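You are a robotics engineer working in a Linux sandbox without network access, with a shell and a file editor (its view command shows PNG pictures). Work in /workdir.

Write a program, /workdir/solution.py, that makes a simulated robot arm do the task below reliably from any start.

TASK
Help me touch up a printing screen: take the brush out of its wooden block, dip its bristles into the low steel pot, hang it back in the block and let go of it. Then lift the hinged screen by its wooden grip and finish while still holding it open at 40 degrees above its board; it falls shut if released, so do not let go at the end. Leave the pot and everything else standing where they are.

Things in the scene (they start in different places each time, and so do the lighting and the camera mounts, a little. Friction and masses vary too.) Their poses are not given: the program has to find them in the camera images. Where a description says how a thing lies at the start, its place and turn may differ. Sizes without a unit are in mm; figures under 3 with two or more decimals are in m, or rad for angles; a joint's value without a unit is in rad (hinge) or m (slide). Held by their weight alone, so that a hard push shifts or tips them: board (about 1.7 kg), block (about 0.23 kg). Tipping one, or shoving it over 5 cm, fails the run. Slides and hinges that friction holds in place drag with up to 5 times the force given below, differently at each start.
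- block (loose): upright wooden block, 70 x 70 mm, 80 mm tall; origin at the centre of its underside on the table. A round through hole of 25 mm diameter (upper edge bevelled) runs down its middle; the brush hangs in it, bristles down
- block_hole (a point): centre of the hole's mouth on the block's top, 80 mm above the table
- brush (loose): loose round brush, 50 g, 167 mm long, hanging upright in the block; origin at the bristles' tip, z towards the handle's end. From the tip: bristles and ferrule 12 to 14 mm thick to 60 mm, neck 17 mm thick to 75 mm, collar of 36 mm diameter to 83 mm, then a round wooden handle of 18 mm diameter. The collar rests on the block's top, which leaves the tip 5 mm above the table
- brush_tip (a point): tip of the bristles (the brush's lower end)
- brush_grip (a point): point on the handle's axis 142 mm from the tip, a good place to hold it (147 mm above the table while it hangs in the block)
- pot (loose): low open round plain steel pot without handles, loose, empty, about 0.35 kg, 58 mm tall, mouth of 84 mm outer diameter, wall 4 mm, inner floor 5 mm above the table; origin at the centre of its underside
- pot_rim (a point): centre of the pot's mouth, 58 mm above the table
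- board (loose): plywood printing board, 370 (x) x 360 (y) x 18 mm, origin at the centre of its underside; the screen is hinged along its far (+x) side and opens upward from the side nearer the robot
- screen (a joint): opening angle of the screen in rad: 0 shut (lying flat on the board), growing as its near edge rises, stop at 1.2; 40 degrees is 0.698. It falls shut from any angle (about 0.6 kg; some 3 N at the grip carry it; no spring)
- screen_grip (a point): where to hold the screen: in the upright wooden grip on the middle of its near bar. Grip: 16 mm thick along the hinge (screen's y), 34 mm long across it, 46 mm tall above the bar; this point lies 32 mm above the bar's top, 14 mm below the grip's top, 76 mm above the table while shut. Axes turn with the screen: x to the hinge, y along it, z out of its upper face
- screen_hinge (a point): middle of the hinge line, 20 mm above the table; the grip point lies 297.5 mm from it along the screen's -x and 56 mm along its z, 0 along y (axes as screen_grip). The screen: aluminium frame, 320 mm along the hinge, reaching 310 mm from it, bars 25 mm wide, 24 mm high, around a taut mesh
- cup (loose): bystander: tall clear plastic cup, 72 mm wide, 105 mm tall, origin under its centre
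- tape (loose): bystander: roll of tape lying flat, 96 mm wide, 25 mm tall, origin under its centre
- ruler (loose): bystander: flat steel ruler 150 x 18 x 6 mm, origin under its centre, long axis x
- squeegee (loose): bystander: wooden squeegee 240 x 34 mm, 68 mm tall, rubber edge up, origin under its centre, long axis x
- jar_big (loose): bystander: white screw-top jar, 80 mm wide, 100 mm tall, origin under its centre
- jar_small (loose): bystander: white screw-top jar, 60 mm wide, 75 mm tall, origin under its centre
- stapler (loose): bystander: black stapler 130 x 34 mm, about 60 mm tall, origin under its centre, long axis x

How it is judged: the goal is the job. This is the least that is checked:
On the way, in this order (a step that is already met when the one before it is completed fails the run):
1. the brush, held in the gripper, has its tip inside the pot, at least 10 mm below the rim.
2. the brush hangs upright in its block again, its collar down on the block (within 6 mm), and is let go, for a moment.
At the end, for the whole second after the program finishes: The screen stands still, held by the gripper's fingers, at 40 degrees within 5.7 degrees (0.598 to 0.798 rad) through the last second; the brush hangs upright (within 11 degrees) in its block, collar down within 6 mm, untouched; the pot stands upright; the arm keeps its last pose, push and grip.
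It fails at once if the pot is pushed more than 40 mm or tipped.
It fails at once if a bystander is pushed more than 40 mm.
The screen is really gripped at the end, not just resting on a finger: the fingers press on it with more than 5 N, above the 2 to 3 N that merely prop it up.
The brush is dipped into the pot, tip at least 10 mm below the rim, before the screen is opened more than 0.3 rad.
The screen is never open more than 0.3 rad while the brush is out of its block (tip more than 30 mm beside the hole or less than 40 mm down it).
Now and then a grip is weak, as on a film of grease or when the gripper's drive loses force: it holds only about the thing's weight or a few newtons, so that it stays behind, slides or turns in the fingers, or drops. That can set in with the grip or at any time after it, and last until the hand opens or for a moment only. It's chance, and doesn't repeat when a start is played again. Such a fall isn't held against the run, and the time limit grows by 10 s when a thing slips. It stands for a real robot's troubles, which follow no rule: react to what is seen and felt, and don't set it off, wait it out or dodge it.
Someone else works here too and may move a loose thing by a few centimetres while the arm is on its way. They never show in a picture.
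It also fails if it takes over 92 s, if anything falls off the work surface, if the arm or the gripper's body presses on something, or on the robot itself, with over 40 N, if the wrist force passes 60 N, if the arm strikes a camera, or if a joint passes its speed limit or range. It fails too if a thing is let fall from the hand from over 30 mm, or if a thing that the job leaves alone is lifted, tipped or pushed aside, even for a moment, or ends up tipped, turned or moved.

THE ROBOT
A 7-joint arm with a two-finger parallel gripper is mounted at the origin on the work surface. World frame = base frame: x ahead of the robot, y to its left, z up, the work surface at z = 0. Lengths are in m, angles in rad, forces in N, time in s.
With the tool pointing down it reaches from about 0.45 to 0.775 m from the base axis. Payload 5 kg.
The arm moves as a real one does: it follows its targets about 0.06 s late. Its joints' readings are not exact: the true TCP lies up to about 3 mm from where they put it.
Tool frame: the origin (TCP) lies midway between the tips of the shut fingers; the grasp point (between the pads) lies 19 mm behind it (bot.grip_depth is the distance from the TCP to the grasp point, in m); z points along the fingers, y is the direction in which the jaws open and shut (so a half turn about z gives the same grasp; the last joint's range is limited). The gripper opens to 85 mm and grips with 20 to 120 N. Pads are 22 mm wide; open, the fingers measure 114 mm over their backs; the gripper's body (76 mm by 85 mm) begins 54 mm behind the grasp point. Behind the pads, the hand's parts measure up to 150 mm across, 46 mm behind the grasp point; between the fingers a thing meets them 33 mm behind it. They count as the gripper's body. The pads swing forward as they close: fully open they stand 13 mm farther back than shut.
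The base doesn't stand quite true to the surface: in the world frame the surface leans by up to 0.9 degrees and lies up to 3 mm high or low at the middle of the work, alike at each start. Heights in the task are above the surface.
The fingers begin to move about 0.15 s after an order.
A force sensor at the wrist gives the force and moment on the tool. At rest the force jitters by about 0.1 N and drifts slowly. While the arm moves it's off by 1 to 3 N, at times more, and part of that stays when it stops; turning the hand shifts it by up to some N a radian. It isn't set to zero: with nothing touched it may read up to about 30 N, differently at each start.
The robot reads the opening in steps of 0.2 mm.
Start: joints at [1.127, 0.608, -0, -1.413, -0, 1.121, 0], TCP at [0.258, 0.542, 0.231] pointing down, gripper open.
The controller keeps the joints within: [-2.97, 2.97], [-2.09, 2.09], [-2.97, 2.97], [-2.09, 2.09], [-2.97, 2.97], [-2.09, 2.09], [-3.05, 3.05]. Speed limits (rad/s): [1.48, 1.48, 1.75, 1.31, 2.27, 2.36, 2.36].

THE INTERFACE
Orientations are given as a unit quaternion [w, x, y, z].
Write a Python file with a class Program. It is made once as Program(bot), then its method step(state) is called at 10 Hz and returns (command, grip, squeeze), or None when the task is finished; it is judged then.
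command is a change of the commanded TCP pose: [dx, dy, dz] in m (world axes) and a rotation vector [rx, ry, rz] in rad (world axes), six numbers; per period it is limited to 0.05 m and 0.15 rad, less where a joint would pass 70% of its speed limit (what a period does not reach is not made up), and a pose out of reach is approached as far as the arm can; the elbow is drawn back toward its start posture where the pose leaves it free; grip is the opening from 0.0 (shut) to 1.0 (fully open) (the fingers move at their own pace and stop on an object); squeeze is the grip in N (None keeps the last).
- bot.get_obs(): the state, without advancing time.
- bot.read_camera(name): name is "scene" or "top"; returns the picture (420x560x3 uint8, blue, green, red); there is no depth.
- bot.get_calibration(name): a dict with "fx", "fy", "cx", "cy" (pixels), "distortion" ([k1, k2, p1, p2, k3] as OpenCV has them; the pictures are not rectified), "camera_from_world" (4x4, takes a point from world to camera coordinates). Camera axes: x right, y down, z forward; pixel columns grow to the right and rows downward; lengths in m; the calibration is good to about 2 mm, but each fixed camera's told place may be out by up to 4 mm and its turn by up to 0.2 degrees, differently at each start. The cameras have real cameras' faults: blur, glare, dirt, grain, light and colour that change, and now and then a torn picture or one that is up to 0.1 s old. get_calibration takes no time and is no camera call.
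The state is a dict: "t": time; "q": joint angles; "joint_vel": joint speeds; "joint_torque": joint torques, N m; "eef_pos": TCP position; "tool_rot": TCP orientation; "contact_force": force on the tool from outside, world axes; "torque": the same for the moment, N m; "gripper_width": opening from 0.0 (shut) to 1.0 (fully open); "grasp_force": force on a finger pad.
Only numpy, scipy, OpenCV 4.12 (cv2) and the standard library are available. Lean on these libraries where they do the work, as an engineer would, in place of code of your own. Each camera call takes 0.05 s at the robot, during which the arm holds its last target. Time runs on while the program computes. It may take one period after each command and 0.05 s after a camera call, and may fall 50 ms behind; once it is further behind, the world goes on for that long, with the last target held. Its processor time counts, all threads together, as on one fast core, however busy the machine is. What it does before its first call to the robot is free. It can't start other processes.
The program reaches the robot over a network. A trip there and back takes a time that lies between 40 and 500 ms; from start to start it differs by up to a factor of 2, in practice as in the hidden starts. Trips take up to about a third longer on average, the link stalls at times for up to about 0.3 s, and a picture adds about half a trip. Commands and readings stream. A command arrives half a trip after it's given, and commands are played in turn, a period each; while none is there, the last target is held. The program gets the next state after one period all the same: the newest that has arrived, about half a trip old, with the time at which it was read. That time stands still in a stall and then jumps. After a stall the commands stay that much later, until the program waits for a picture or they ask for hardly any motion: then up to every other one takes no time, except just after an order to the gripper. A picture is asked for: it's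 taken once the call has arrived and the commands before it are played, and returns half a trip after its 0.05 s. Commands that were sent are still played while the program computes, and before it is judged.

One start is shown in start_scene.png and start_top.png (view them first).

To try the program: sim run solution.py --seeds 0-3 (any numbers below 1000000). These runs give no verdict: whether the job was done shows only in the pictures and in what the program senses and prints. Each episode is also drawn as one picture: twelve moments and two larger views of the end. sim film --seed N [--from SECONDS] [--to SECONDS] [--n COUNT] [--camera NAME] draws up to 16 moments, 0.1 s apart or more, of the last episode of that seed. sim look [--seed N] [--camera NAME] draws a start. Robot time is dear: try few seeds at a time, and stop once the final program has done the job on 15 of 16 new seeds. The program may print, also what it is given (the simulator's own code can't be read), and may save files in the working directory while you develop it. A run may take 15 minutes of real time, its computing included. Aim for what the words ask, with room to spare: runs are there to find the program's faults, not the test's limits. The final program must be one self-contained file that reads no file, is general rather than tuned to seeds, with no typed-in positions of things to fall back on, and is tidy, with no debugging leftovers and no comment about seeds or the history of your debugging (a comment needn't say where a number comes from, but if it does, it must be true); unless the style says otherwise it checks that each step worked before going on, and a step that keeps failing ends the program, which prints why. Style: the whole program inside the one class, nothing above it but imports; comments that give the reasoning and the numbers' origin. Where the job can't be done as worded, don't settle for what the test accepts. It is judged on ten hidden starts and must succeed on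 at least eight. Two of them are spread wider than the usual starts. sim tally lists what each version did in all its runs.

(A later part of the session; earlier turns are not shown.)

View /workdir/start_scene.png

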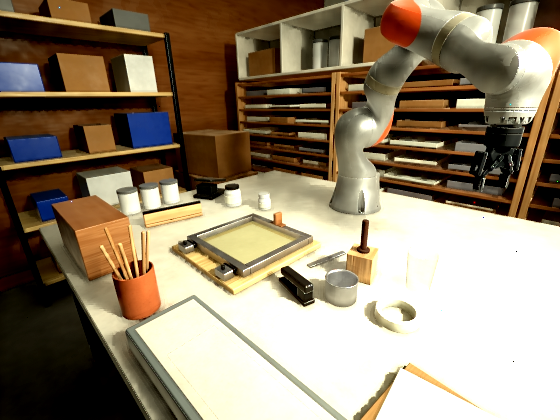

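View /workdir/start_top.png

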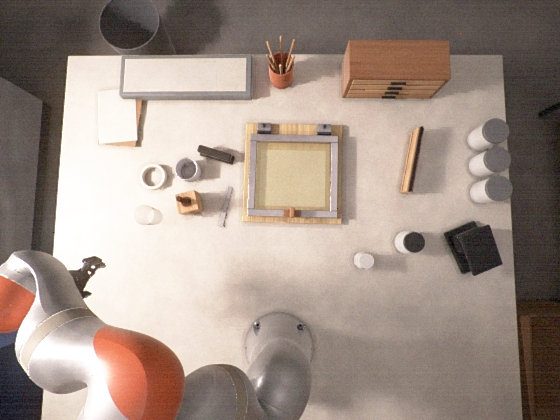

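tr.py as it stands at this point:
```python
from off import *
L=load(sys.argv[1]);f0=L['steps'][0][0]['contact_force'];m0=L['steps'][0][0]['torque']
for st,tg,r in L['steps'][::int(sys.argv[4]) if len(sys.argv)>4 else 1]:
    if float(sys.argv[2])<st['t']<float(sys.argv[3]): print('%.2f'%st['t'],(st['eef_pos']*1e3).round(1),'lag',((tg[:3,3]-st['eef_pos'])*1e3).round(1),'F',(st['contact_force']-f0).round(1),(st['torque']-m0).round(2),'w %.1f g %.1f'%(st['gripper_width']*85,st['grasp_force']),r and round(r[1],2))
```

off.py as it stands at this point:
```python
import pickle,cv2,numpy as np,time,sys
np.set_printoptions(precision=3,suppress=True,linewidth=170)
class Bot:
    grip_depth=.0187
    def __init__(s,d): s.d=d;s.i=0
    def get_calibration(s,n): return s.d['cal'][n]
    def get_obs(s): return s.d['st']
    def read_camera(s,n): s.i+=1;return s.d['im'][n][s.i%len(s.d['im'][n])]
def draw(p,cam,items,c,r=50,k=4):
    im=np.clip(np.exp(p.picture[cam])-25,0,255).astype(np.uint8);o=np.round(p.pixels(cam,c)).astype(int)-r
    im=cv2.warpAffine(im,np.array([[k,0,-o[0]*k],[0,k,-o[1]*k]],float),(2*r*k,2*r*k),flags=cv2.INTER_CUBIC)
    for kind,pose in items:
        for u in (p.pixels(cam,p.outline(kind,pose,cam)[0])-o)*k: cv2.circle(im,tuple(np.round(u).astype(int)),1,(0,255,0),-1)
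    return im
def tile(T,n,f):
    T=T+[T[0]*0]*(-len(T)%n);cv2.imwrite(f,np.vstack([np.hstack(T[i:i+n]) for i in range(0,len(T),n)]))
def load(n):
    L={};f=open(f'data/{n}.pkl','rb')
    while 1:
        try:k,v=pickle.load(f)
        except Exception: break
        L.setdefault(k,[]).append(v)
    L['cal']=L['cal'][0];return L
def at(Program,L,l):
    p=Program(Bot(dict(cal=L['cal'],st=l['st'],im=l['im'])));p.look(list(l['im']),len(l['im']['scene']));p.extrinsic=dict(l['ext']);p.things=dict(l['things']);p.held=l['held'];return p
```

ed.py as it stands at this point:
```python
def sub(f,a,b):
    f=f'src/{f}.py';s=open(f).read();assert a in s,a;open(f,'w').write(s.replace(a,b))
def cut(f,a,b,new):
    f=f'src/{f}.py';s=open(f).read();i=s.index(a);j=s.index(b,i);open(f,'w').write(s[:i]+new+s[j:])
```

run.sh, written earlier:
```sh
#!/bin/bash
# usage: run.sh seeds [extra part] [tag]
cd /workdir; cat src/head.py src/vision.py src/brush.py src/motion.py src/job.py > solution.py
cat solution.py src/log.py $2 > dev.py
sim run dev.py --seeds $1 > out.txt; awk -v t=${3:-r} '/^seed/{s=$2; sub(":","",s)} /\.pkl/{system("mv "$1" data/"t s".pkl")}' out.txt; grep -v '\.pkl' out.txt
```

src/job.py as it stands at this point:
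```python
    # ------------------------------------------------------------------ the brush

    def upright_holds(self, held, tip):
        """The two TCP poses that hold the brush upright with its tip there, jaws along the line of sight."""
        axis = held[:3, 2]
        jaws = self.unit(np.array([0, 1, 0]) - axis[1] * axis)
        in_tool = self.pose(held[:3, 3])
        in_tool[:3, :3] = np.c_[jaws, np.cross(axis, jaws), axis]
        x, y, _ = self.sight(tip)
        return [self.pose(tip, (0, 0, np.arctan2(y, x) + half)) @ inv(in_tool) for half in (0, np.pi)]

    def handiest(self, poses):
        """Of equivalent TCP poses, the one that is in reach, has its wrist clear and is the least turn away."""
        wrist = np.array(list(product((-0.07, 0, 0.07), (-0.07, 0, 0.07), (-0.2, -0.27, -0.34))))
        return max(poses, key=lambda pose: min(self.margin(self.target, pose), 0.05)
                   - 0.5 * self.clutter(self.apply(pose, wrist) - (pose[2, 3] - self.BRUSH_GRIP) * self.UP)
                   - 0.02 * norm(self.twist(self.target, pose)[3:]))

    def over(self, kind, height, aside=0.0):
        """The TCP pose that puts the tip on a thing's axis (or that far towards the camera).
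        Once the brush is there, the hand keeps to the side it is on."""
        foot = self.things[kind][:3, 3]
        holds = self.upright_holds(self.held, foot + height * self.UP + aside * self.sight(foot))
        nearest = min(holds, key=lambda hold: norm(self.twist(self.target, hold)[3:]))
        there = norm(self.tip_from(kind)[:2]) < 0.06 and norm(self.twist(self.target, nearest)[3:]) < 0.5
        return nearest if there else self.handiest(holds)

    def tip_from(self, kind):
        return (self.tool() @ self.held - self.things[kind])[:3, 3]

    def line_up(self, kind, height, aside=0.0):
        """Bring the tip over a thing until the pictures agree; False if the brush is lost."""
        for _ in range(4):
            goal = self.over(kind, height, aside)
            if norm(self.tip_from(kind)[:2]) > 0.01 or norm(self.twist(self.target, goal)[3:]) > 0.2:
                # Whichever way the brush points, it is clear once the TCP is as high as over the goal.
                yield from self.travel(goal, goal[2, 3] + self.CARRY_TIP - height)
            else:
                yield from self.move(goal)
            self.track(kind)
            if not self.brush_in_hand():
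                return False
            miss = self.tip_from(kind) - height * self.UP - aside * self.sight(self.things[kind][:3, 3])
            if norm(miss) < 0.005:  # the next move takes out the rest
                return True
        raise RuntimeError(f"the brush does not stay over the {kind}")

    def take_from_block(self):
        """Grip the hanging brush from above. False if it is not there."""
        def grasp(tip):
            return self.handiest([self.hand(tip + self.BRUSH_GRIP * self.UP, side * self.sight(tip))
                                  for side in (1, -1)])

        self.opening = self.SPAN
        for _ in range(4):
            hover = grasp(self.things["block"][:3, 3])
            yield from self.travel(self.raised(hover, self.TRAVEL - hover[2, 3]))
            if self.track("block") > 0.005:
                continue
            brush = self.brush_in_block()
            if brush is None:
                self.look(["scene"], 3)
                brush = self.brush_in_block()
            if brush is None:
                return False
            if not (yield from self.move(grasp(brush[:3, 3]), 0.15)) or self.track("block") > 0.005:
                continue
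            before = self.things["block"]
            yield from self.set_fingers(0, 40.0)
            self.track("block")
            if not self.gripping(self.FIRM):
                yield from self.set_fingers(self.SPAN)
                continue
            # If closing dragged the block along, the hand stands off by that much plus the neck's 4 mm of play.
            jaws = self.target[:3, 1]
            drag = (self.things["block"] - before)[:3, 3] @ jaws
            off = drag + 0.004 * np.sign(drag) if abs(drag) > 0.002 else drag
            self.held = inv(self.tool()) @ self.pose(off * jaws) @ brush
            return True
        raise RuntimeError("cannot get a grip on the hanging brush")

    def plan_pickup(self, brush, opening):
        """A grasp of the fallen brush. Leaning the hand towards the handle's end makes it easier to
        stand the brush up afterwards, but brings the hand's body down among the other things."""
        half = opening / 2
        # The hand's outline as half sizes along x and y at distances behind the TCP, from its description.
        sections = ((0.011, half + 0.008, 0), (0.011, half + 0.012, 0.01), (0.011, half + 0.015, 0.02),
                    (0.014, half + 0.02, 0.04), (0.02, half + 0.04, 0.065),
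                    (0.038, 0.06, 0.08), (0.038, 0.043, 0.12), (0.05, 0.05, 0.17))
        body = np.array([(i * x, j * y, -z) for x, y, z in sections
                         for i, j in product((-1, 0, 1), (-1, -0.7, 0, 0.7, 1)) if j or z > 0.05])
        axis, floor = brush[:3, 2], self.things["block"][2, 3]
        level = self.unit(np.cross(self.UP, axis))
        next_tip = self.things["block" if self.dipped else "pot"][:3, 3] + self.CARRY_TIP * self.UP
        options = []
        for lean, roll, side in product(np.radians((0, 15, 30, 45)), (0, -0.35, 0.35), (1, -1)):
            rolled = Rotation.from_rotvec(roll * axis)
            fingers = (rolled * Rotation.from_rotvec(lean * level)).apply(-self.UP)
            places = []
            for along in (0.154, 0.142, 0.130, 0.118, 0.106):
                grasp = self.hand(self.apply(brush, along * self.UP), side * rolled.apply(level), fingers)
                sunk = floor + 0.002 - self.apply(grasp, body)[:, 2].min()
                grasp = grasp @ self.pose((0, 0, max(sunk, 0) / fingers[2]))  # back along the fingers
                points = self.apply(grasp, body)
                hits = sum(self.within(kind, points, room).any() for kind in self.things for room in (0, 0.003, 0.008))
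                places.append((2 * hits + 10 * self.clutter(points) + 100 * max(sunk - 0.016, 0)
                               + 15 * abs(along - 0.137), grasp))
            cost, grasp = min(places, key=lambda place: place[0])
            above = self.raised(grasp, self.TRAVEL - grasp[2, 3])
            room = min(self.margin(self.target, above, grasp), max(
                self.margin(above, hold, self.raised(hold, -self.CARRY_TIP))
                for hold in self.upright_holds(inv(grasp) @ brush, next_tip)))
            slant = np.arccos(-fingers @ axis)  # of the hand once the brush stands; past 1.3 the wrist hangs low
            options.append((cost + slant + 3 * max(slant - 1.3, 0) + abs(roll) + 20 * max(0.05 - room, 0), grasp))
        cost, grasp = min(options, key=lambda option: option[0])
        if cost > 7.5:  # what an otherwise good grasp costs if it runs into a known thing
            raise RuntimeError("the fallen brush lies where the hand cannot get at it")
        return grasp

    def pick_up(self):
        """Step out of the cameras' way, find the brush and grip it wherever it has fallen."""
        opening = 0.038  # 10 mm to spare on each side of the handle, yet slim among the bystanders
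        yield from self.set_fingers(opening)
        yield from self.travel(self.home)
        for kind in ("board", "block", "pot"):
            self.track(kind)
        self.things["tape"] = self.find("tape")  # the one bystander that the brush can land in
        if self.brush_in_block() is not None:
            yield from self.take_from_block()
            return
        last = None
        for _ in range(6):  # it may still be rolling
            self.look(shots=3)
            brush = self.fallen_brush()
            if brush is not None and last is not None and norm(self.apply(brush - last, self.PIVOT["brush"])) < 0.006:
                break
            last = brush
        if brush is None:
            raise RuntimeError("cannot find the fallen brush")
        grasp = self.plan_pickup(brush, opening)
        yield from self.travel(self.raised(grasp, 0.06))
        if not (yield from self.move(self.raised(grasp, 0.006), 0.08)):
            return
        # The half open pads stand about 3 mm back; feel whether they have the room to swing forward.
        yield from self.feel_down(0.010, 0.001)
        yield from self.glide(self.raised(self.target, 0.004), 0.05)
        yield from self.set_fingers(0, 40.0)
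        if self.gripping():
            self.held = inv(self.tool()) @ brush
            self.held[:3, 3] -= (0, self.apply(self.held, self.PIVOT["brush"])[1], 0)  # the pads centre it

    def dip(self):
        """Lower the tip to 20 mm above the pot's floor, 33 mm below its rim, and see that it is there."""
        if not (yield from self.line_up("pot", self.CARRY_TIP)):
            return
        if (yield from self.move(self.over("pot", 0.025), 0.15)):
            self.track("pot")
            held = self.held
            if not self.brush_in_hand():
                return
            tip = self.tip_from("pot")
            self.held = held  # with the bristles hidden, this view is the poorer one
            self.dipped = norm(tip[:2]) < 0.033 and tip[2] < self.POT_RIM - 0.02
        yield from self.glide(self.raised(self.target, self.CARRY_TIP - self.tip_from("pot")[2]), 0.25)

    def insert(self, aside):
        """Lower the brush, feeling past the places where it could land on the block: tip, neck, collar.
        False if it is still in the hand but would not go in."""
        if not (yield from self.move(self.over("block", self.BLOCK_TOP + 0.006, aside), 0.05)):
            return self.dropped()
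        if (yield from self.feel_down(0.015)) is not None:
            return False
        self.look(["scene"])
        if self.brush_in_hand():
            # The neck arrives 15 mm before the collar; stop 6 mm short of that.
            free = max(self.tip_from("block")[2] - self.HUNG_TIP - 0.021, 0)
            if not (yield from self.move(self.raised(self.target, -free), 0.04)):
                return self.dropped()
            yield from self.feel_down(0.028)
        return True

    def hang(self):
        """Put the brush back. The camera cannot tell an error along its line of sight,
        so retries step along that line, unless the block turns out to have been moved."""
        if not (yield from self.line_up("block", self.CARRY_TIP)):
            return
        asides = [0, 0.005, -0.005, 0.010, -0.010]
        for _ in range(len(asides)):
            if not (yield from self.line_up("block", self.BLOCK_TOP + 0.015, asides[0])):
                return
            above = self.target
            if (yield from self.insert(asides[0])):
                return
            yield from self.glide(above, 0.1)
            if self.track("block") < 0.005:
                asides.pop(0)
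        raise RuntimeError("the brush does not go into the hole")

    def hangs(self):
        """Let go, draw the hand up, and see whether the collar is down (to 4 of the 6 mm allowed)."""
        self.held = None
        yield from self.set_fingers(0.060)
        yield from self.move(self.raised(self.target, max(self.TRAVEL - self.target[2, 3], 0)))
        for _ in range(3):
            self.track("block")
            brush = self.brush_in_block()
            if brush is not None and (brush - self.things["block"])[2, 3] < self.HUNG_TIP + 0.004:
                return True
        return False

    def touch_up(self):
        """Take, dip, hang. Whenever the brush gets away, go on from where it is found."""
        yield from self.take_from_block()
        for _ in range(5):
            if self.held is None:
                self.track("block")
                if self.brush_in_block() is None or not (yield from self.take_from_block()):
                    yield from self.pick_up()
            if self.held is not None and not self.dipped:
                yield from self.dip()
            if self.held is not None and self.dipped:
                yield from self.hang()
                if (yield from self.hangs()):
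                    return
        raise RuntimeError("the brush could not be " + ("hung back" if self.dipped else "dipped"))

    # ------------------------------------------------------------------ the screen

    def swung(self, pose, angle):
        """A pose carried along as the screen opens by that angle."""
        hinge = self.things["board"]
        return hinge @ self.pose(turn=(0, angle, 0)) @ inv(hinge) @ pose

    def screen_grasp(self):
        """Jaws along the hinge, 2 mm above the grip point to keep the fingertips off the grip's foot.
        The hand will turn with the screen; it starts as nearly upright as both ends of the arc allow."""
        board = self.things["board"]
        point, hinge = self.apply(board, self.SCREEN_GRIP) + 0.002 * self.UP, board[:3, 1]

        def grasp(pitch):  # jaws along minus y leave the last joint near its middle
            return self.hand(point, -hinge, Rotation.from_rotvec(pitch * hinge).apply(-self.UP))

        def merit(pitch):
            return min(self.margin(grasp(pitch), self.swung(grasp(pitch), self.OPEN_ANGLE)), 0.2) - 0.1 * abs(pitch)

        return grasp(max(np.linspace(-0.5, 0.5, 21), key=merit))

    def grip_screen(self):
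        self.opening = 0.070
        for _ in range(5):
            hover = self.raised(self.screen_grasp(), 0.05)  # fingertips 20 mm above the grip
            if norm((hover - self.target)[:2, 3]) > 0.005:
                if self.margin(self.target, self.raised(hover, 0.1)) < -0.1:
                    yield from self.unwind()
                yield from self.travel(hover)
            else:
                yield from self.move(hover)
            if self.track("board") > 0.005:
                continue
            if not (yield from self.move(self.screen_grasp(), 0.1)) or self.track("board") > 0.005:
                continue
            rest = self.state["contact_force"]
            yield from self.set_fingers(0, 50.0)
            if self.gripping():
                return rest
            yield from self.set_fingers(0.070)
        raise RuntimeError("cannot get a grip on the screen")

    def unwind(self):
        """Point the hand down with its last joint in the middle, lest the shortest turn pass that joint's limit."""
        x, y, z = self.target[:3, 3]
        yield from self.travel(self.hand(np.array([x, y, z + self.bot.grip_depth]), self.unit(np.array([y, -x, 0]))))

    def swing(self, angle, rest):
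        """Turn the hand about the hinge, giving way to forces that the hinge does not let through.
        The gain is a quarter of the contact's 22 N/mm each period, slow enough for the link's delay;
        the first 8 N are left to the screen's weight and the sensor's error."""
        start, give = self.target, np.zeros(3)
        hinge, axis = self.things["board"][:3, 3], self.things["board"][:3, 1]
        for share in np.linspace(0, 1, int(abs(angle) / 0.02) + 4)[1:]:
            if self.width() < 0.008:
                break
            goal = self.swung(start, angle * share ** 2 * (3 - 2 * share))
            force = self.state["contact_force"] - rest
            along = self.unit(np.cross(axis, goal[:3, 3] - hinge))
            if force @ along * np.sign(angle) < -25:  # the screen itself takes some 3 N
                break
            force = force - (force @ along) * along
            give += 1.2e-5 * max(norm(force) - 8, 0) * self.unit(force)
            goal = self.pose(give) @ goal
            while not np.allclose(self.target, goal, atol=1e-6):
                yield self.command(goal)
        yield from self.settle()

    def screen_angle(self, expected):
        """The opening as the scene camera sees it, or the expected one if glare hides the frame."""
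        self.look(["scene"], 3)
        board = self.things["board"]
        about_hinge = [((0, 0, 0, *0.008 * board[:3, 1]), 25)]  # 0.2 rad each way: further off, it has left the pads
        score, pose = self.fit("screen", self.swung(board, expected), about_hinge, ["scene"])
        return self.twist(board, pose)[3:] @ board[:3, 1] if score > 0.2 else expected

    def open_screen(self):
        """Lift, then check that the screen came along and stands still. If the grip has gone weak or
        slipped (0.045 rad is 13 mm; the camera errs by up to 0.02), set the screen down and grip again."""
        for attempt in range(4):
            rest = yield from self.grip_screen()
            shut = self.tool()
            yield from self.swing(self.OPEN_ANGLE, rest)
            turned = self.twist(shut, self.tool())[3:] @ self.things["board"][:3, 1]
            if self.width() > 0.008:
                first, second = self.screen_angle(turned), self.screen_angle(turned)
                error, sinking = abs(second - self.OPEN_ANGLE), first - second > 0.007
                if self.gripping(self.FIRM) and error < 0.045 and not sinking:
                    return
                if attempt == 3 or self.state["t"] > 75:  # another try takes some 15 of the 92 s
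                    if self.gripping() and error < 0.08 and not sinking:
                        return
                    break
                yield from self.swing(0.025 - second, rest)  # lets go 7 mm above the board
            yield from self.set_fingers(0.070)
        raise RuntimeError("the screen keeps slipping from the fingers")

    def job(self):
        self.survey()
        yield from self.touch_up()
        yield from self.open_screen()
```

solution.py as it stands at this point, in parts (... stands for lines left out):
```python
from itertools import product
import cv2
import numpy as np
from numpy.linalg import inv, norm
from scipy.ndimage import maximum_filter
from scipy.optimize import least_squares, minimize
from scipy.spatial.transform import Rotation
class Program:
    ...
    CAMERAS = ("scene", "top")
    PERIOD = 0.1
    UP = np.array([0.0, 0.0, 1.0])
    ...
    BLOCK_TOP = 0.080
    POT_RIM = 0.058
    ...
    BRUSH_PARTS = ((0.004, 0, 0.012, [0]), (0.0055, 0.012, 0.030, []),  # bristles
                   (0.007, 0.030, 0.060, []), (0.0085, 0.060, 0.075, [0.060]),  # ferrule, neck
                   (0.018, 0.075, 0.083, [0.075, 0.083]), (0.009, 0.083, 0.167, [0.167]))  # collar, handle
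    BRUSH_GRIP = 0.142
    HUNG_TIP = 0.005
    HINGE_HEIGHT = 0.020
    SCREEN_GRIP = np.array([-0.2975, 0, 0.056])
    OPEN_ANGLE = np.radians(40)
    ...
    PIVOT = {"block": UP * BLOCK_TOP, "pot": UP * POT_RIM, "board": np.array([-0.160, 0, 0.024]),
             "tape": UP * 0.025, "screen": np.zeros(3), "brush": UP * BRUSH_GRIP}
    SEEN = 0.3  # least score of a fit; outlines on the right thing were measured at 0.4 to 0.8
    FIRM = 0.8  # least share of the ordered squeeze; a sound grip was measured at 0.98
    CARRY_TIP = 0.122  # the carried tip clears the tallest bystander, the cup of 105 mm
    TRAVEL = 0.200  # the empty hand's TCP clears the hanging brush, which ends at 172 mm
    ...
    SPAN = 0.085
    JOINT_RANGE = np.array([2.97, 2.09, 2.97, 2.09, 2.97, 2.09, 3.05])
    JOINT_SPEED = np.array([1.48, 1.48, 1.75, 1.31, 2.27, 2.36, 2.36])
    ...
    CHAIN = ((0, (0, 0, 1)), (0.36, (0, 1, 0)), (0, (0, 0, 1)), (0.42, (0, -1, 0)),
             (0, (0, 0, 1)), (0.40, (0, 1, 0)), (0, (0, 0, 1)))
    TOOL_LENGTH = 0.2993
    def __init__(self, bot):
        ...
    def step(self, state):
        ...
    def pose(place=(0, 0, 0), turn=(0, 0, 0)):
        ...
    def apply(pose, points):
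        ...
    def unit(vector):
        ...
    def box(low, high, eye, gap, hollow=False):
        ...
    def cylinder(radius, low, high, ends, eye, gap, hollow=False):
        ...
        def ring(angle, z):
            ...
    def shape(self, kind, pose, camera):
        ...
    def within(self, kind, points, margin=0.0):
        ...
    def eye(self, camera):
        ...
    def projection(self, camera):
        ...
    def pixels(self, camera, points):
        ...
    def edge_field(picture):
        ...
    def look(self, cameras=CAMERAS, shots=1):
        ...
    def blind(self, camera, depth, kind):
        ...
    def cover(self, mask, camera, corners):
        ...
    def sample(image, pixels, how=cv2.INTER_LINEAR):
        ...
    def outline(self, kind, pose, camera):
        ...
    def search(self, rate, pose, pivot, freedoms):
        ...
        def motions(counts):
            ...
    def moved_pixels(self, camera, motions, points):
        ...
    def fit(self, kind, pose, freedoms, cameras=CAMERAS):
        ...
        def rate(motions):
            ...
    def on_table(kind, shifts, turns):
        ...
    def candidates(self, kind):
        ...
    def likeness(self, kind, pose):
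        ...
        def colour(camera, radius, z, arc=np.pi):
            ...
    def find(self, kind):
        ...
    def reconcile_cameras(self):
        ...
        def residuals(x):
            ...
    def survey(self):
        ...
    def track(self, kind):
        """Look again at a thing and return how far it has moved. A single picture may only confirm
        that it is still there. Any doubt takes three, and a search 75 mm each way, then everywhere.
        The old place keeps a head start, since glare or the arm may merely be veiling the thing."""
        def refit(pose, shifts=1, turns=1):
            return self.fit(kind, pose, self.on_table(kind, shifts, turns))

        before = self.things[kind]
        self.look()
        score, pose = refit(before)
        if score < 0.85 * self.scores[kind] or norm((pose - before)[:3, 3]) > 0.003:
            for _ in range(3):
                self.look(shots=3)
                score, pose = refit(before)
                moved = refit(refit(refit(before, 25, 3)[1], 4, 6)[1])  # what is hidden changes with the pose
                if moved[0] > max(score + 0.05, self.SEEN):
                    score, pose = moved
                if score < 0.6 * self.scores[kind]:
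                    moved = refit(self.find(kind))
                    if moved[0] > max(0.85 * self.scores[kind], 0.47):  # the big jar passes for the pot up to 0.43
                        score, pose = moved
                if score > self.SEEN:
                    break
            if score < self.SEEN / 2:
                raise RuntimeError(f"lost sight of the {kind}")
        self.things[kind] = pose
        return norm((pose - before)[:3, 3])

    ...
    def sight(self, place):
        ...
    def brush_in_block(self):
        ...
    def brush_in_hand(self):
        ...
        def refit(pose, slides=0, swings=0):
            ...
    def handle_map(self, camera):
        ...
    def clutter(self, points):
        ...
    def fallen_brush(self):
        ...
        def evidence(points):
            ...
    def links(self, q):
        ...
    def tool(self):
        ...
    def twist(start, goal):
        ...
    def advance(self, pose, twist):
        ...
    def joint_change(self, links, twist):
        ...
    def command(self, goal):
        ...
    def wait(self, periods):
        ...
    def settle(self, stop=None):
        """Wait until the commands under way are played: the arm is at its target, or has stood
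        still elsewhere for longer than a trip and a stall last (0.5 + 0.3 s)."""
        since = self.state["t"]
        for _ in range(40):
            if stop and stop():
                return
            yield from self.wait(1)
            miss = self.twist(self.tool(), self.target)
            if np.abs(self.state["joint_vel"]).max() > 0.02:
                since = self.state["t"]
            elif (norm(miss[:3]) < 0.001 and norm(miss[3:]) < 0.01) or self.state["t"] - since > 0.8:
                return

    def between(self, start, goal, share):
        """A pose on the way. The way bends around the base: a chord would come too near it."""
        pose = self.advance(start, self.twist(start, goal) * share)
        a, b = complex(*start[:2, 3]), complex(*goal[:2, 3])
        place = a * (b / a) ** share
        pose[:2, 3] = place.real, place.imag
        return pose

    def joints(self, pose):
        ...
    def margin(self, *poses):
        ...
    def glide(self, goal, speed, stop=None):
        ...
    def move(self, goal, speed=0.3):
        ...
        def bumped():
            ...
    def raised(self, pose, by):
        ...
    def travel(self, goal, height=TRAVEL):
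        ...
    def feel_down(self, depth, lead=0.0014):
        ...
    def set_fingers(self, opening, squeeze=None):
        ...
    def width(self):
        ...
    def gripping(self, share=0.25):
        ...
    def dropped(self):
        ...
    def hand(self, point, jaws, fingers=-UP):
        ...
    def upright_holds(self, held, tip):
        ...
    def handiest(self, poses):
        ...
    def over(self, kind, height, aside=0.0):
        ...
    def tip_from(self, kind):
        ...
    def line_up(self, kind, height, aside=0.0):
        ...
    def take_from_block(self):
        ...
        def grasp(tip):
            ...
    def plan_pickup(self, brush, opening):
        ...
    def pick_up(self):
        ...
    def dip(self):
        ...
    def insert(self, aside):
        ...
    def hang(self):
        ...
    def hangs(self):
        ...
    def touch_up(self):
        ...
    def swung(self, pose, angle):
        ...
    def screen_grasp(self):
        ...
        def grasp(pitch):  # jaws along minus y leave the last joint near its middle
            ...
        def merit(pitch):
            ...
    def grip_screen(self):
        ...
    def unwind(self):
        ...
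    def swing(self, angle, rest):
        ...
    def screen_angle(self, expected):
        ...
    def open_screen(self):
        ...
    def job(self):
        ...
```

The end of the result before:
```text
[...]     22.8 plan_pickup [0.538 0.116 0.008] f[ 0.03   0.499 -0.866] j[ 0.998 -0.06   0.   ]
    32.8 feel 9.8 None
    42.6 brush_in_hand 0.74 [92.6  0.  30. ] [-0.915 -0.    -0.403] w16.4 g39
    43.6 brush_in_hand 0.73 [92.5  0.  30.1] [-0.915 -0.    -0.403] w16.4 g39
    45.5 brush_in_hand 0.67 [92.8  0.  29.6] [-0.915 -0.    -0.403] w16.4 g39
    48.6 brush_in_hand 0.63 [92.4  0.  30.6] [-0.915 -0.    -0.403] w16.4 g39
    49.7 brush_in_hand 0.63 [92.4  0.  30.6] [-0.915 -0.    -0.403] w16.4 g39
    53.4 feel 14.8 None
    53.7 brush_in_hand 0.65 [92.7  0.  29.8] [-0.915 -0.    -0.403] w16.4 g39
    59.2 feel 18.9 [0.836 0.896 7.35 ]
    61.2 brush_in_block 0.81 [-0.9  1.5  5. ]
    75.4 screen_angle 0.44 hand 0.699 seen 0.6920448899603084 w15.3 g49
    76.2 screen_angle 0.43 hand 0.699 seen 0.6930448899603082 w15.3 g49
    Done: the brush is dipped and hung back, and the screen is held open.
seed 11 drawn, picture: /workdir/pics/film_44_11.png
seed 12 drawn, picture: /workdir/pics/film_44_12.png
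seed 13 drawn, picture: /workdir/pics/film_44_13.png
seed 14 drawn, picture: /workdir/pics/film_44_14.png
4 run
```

```bash
cd /workdir; python3 tr.py e9 27 29; python3 tr.py e9 13.3 16 2; python3 - <<'E'
from off import *
from solution import Program
L=load('e9');T=[]
for l in L['looks']:
    p=at(Program,L,l)
    if 'block' in p.things:
        print('%.1f'%l['st']['t'],list(l['im']),len(l['im']['scene']),p.things['block'][:2,3]*1e3,[ (lambda r:(round(r[0],2),r[1][:2,3]*1e3))(p.fit('block',p.things['block'],p.on_table('block',1,1),[c])) for c in l['im']],l['st']['eef_pos']*1e3)
for n,a,b in(('d14',61,70),('d14',22.8,30),('d11',31.5,40)):
    print(n)
    for st,tg,r in load(n)['steps'][::6]:
        if a<st['t']<b: print('%.1f'%st['t'],st['q'].round(2),st['eef_pos'],'%.3f'%np.linalg.norm(tg[:3,3]-st['eef_pos']))
E
```

```text
27.04 [518.5 384.3 197.6] lag [-0.  -0.  -3.3] F [-0.3  0.2 -0.7] [ 0.08  0.06 -0.1 ] w 17.0 g 39.0 0.0
27.14 [518.5 384.3 197. ] lag [-0.  -0.  -4.9] F [-0.2  0.1 -0.6] [ 0.07  0.06 -0.09] w 17.0 g 39.0 0.0
27.24 [518.5 384.3 195.6] lag [-0.  -0.  -6.4] F [-0.5  0.5 -0.5] [ 0.08  0.08 -0.1 ] w 17.0 g 39.0 0.0
27.34 [518.5 384.3 193.6] lag [-0.1 -0.  -7.5] F [-0.5  0.  -0.9] [ 0.07  0.07 -0.09] w 17.0 g 39.0 0.0
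27.44 [518.5 384.3 191.1] lag [-0.1 -0.  -8.5] F [ 0.2  0.1 -1.1] [ 0.08  0.07 -0.09] w 17.0 g 39.0 0.0
27.54 [518.5 384.3 188.1] lag [-0.1 -0.  -9.2] F [-0.3 -0.2 -0.1] [ 0.07  0.08 -0.08] w 20.5 g 0.0 0.0
27.64 [518.5 384.3 184.9] lag [-0.1 -0.  -9.6] F [-0.3 -0.2 -0.2] [ 0.07  0.07 -0.1 ] w 22.1 g 0.0 0.0
27.74 [518.5 384.3 181.3] lag [-0.1 -0.1 -9.8] F [-0.1 -0.1 -0.3] [ 0.07  0.07 -0.1 ] w 22.1 g 0.0 0.0
27.84 [518.5 384.3 177.7] lag [-0.1 -0.  -9.8] F [-0.3  0.2 -0.5] [ 0.07  0.06 -0.09] w 18.5 g 0.0 0.0
27.94 [518.5 384.3 173.9] lag [-0. -0. -6.] F [-0.5 -0.3 -0.6] [ 0.09  0.06 -0.09] w 3.9 g 0.0 0.0
13.81 [522.5 385.  131.8] lag [-0.  0.  0.] F [-0.3 -0.3 -0.5] [ 0.08  0.07 -0.09] w 85.0 g 0.0 0.0
14.01 [522.5 385.  131.8] lag [-0.  0.  0.] F [-0.3 -0.3 -0.7] [ 0.08  0.08 -0.08] w 68.3 g 0.0 0.0
14.21 [522.5 385.  131.8] lag [-0.  0.  0.] F [-0.2 -0.4 -0.7] [ 0.09  0.07 -0.1 ] w 38.6 g 0.0 0.0
14.41 [522.5 385.  131.8] lag [-0.  0.  0.] F [-0.2 -0.5 -1.1] [ 0.08  0.08 -0.08] w 17.0 g 38.9 0.0
15.05 [522.5 385.  131.8] lag [ 0.   0.  29.4] F [-0.1 -0.4 -0.9] [ 0.08  0.07 -0.09] w 17.0 g 38.9 0.0
15.25 [522.2 384.8 147.6] lag [ 0.3  0.2 68.2] F [ 0.  -0.2 -3.2] [ 0.07  0.07 -0.1 ] w 17.0 g 38.9 0.0
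15.45 [522.6 385.  198.7] lag [-0.1 -0.  46.6] F [-0.1 -0.2 -2.6] [ 0.09  0.05 -0.09] w 17.0 g 38.9 0.0
15.65 [522.8 385.1 240.4] lag [ -5.7 -17.7   4.9] F [-0.1  0.3  1.4] [ 0.09  0.07 -0.09] w 17.0 g 38.9 0.0
15.85 [519.5 375.7 245.2] lag [-15.7 -47.4   0.1] F [-0.   1.3 -0.3] [ 0.12  0.06 -0.08] w 17.0 g 38.9 0.0
6.5 ['scene', 'top'] 1 [521.066 385.382] [(np.float64(0.47), array([520.324, 385.112])), (np.float64(0.38), array([522.675, 386.409]))] [521.073 385.372 199.993]
7.9 ['scene', 'top'] 1 [520.965 385.287] [(np.float64(0.49), array([517.964, 384.182])), (np.float64(0.38), array([523.601, 388.346]))] [521.452 384.225 131.826]
9.2 ['scene', 'top'] 1 [520.25  385.128] [(np.float64(0.48), array([520.055, 385.167])), (np.float64(0.47), array([526.576, 387.155]))] [521.477 384.225 131.866]
10.7 ['scene', 'top'] 1 [521.544 385.742] [(np.float64(0.48), array([521.388, 385.63 ])), (np.float64(0.47), array([522.186, 387.779]))] [520.181 379.646 245.311]
11.1 ['scene', 'top'] 1 [521.544 385.742] [(np.float64(0.48), array([520.948, 385.518])), (np.float64(0.44), array([522.132, 388.379]))] [520.193 379.631 245.297]
12.2 ['scene', 'top'] 1 [521.267 385.606] [(np.float64(0.48), array([520.87 , 385.557])), (np.float64(0.47), array([523.392, 388.417]))] [521.28  385.585 199.978]
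13.6 ['scene', 'top'] 1 [522.016 385.952] [(np.float64(0.49), array([521.019, 385.754])), (np.float64(0.43), array([524.178, 388.536]))] [522.474 384.971 131.837]
14.9 ['scene', 'top'] 1 [520.345 385.201] [(np.float64(0.48), array([521.524, 385.591])), (np.float64(0.44), array([525.521, 388.526]))] [522.467 384.949 131.811]
17.6 ['scene', 'top'] 1 [522.657 386.278] [(np.float64(0.51), array([522.96, 386.27])), (np.float64(0.0), array([521.157, 383.278]))] [452.589 211.836 245.238]
19.3 ['scene', 'top'] 1 [522.657 386.278] [(np.float64(0.51), array([523.219, 386.328])), (np.float64(0.0), array([521.157, 383.278]))] [450.837 211.145 148.241]
22.0 ['scene', 'top'] 1 [522.657 386.278] [(np.float64(0.51), array([523.207, 386.366])), (np.float64(0.44), array([524.143, 386.341]))] [516.815 383.265 248.785]
22.9 ['scene', 'top'] 1 [523.714 386.694] [(np.float64(0.49), array([523.683, 386.529])), (np.float64(0.48), array([524.112, 387.769]))] [518.06  383.263 221.784]
26.8 ['scene'] 1 [524.434 387.148] [(np.float64(0.48), array([523.491, 386.493]))] [518.519 384.274 197.767]
d14
61.5 [ 1.4   0.82 -0.47 -1.84 -0.69  1.26 -0.66] [0.387 0.191 0.2  ] 0.018
62.1 [ 1.25  0.77 -0.52 -1.82 -0.58  1.2  -0.58] [0.415 0.143 0.2  ] 0.047
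62.7 [ 0.93  0.63 -0.58 -1.82 -0.37  1.07 -0.51] [0.45  0.043 0.2  ] 0.057
63.3 [ 0.48  0.49 -0.56 -1.84 -0.07  0.94 -0.58] [ 0.46  -0.073  0.2  ] 0.046
63.9 [ 0.08  0.44 -0.48 -1.84  0.2   0.92 -0.72] [ 0.451 -0.152  0.2  ] 0.012
64.5 [-0.05  0.51 -0.38 -1.87  0.25  0.8  -0.75] [ 0.448 -0.164  0.15 ] 0.044
65.1 [-0.12  0.58 -0.29 -1.89  0.25  0.7  -0.74] [ 0.448 -0.164  0.106] 0.000
65.7 [-0.14  0.58 -0.26 -1.89  0.22  0.7  -0.72] [ 0.448 -0.164  0.106] 0.000
66.3 [-0.17  0.57 -0.23 -1.89  0.2   0.7  -0.7 ] [ 0.448 -0.164  0.106] 0.000
66.9 [-0.19  0.57 -0.2  -1.89  0.17  0.69 -0.68] [ 0.448 -0.164  0.106] 0.000
67.5 [-0.21  0.57 -0.17 -1.89  0.15  0.69 -0.66] [ 0.448 -0.164  0.106] 0.000
68.7 [-0.24  0.59 -0.15 -1.91  0.15  0.64 -0.66] [ 0.449 -0.163  0.092] 0.023
69.3 [-0.29  0.65 -0.09 -1.93  0.16  0.52 -0.68] [ 0.45  -0.162  0.056] 0.000
d14
23.7 [ 1.15  0.61 -0.05 -1.42  0.03  1.11 -0.03] [0.261 0.54  0.231] 0.041
24.3 [ 0.9   0.53 -0.02 -1.57  0.08  0.94 -0.37] [0.357 0.467 0.224] 0.094
24.9 [ 0.48  0.47  0.07 -1.71  0.25  0.79 -0.94] [0.457 0.346 0.215] 0.039
25.5 [ 0.18  0.49  0.15 -1.75  0.38  0.79 -1.34] [0.501 0.258 0.209] 0.034
26.1 [-0.08  0.53  0.2  -1.74  0.47  0.86 -1.68] [0.528 0.174 0.204] 0.049
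26.7 [-0.24  0.58  0.23 -1.71  0.51  0.92 -1.88] [0.538 0.116 0.192] 0.058
27.3 [-0.26  0.8   0.26 -1.73  0.53  0.7  -2.01] [0.538 0.116 0.073] 0.005
27.9 [-0.27  0.82  0.28 -1.73  0.52  0.69 -2.  ] [0.538 0.116 0.068] 0.000
28.5 [-0.28  0.82  0.29 -1.73  0.51  0.69 -2.  ] [0.538 0.116 0.068] 0.004
29.1 [-0.29  0.86  0.3  -1.73  0.5   0.65 -2.01] [0.538 0.116 0.047] 0.019
29.7 [-0.3   0.93  0.32 -1.71  0.49  0.6  -2.03] [0.538 0.116 0.015] 0.001
d11
32.5 [ 1.16  0.61 -0.05 -1.41  0.03  1.12 -0.02] [0.258 0.542 0.231] 0.021
33.1 [ 1.16  0.6  -0.15 -1.45 -0.02  1.11  0.22] [0.316 0.495 0.225] 0.073
33.7 [ 1.14  0.64 -0.35 -1.49 -0.08  1.12  0.68] [0.412 0.385 0.211] 0.066
34.3 [ 1.08  0.7  -0.46 -1.5  -0.11  1.16  1.03] [0.462 0.291 0.201] 0.012
34.9 [ 1.03  0.78 -0.41 -1.53 -0.13  1.05  1.11] [0.466 0.283 0.138] 0.058
35.5 [ 0.99  0.88 -0.35 -1.54 -0.15  0.95  1.17] [0.466 0.282 0.075] 0.000
36.1 [ 0.97  0.88 -0.32 -1.54 -0.18  0.95  1.19] [0.466 0.282 0.075] 0.000
36.7 [ 0.96  0.87 -0.3  -1.54 -0.2   0.95  1.2 ] [0.466 0.282 0.075] 0.000
37.3 [ 0.95  0.87 -0.28 -1.54 -0.22  0.96  1.21] [0.466 0.282 0.075] 0.000
37.9 [ 0.94  0.87 -0.27 -1.54 -0.23  0.96  1.22] [0.466 0.282 0.075] 0.000
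38.5 [ 0.93  0.87 -0.26 -1.54 -0.24  0.95  1.23] [0.466 0.282 0.071] 0.016
39.1 [ 0.92  0.93 -0.24 -1.53 -0.25  0.9   1.26] [0.466 0.282 0.035] 0.013
39.7 [ 0.91  0.96 -0.24 -1.53 -0.25  0.88  1.27] [0.466 0.282 0.021] 0.001
```

```bash
cd /workdir; python3 - <<'E'
from ed import *
import re
sub('vision','''        """Look again at a thing and return how far it has moved. A single picture may only confirm''','''        """Look again at a thing; True if it has been moved. A single picture may only confirm''')
sub('vision','''        before = self.things[kind]
        self.look()''','''        def displaced(pose):
            """Beside the hand, fits scatter by up to 4 mm; within that the earlier, freer view stands."""
            ends = [(0, 0, 0), 2 * self.PIVOT[kind]]
            return norm(self.apply(pose - before, ends), axis=1).max() > 0.0045

        before = self.things[kind]
        self.look()''')
sub('vision','or norm((pose - before)[:3, 3]) > 0.003:','or displaced(pose):')
sub('vision','''        self.things[kind] = pose
        return norm((pose - before)[:3, 3])''','''        if displaced(pose):
            self.things[kind] = pose
        return displaced(pose)''')
s=open('src/job.py').read();s=re.sub(r'(self\.track\("\w+"\)) > 0\.005',r'\1',s);s=re.sub(r'(self\.track\("\w+"\)) < 0\.005',r'not \1',s);open('src/job.py','w').write(s)
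cut('job','            before = self.things["block"]\n','            return True\n        raise RuntimeError("cannot get a grip on the hanging','''            yield from self.set_fingers(0, 40.0)
            if self.track("block") or not self.gripping(self.FIRM):
                yield from self.set_fingers(self.SPAN)
                continue
            self.held = inv(self.tool()) @ brush
''')
cut('motion','        since = self.state["t"]\n        for _ in range(40)','    def between','''        since, place = self.state["t"], self.tool()
        for _ in range(40):
            if stop and stop():
                return
            yield from self.wait(1)
            miss, creep = self.twist(self.tool(), self.target), self.twist(place, self.tool())
            if norm(creep[:3]) > 0.0005 or norm(creep[3:]) > 0.003:
                since, place = self.state["t"], self.tool()
            arrived = norm(miss[:3]) < 0.001 and norm(miss[3:]) < 0.01
            if self.state["t"] - since > (0.05 if arrived else 0.8):
                return

''')
sub('job','''            if not (yield from self.move(self.raised(self.target, -free), 0.04)):
''','''            goal, rest = self.raised(self.target, -free), self.state["contact_force"][2]
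            # Should the brush drop into the hole, the empty fingers would land on its end, and the pads
            # tell that sooner than the opening does: halt, and go on only if the fingers stay apart.
            yield from self.glide(goal, 0.04, lambda: not self.gripping() or self.state["contact_force"][2] > rest + 6)
            if self.state["contact_force"][2] > rest + 6:
                return False
            yield from self.settle()
            if not (yield from self.move(goal, 0.04)):
''')
sub('job','''                places.append((2 * hits + 10 * self.clutter(points) + 100 * max(sunk - 0.016, 0)
                               + 15 * abs(along - 0.137), grasp))''','''                # The wrist, some 85 mm in radius, must clear the screen's frame when the brush is hung.
                wrist = along + self.TOOL_LENGTH * np.cos(slant) - 0.085
                places.append((2 * hits + 10 * self.clutter(points) + 100 * max(sunk - 0.016, 0)
                               + 100 * max(0.065 - wrist, 0) + 15 * abs(along - 0.137), grasp))''')
sub('job','''            places = []
''','''            slant = np.arccos(-fingers @ axis)  # of the hand once the brush stands upright
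            places = []
''')
cut('job','            slant = np.arccos(-fingers @ axis)  # of the hand once the brush stands;','        cost, grasp = min(options','''            options.append((cost + slant + abs(roll) + 20 * max(0.05 - room, 0), grasp))
''')
E
sed -i 's/if s.n<3:/if s.n<(2 if s.done[-1:]==("hole",) else 3):/' src/drop2.py
./run.sh 9-10 src/drop2.py e | grep -v 'track.*\]$'
```

```text
seed 9: ran (59.57 s, 1.51 s of it while the program computed)
  peaks (forces smoothed over 0.04 s; joint_speed as a share of its limit): {'wrist_N': 11.47, 'joint_speed': 0.53}; upsets: ['board was moved 22 mm at 31.4 s']
  printed:
    1.3 survey {'board': (np.float64(0.54), [0.781, -0.034, 0.018]), 'block': (np.float64(0.44), [0.521, 0.385, 0.004]), 'pot': (np.float64(0.72), [0.459, 0.216, 0.0])}
    4.5 brush_in_block 0.78 [ 0.5 -1.1  5. ]
    7.0 INJECT stay
    8.5 BUMP
    8.9 brush_in_hand LOST
    9.4 brush_in_block 0.78 [ 0.4 -0.8  5. ]
    10.5 brush_in_block 0.78 [ 0.4 -0.9  5. ]
    16.1 brush_in_hand 0.6 [  0.4  -0.  123.3] [-0. -0. -1.] w17.0 g39
    17.9 brush_in_hand 0.53 [  0.6  -0.  123.3] [-0. -0. -1.] w17.0 g39
    20.6 brush_in_hand 0.71 [  0.1  -0.  123.3] [-0. -0. -1.] w17.0 g39
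    21.7 brush_in_hand 0.71 [ -0.3  -0.  123.3] [-0. -0. -1.] w17.0 g39
    25.4 feel 14.8 None
    25.6 brush_in_hand 0.66 [  0.   -0.  123.3] [-0. -0. -1.] w17.0 g39
    26.0 INJECT hole
    26.8 BUMP
    28.4 brush_in_block 0.77 [ 0.8 -1.7  5. ]
    33.5 track board 0.55 [-16.3  -9.4] MOVED
    40.4 INJECT screen
    48.0 track board 0.55 [-3.   0.1] MOVED
    57.5 screen_angle 0.34 hand 0.698 seen 0.6581850721087279 w15.3 g49
    58.2 screen_angle 0.35 hand 0.698 seen 0.6581850721087279 w15.3 g49
    Done: the brush is dipped and hung back, and the screen is held open.
seed 10: ran (55.25 s, 0.69 s of it while the program computed)
  peaks (forces smoothed over 0.04 s; joint_speed as a share of its limit): {'wrist_N': 10.72, 'joint_speed': 0.61}
  printed:
    1.5 survey {'board': (np.float64(0.54), [0.775, -0.082, 0.019]), 'block': (np.float64(0.61), [0.581, 0.403, 0.0]), 'pot': (np.float64(0.73), [0.431, 0.203, 0.0])}
    5.0 brush_in_block 0.78 [ 0.  -0.1  5. ]
    7.6 INJECT stay
    9.2 BUMP
    9.8 brush_in_hand LOST
    10.3 brush_in_block 0.78 [ 0.  -0.1  5. ]
    11.5 brush_in_block 0.77 [-0.   0.1  5. ]
    18.2 brush_in_hand 0.58 [ -0.4  -0.  123.3] [-0.  0. -1.] w17.3 g23
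    20.2 brush_in_hand 0.48 [  0.   -0.  123.3] [-0.  0. -1.] w17.3 g23
    23.6 brush_in_hand 0.68 [ -0.4  -0.  123.3] [-0.  0. -1.] w17.3 g23
    24.7 brush_in_hand 0.64 [ -0.2  -0.  123.3] [-0.  0. -1.] w17.3 g23
    28.7 feel 14.8 None
    29.0 brush_in_hand 0.61 [  0.3  -0.  123.3] [-0.  0. -1.] w17.3 g23
    29.5 INJECT hole
    30.3 BUMP
    32.1 brush_in_block 0.79 [-0.1  0.3  5. ]
    41.1 INJECT screen
    53.1 screen_angle 0.41 hand 0.698 seen 0.6947200484230258 w15.1 g49
    53.9 screen_angle 0.41 hand 0.698 seen 0.6947200484230258 w15.1 g49
    Done: the brush is dipped and hung back, and the screen is held open.
seed 9 drawn, picture: /workdir/pics/film_46_9.png
seed 10 drawn, picture: /workdir/pics/film_46_10.png
2 run
```

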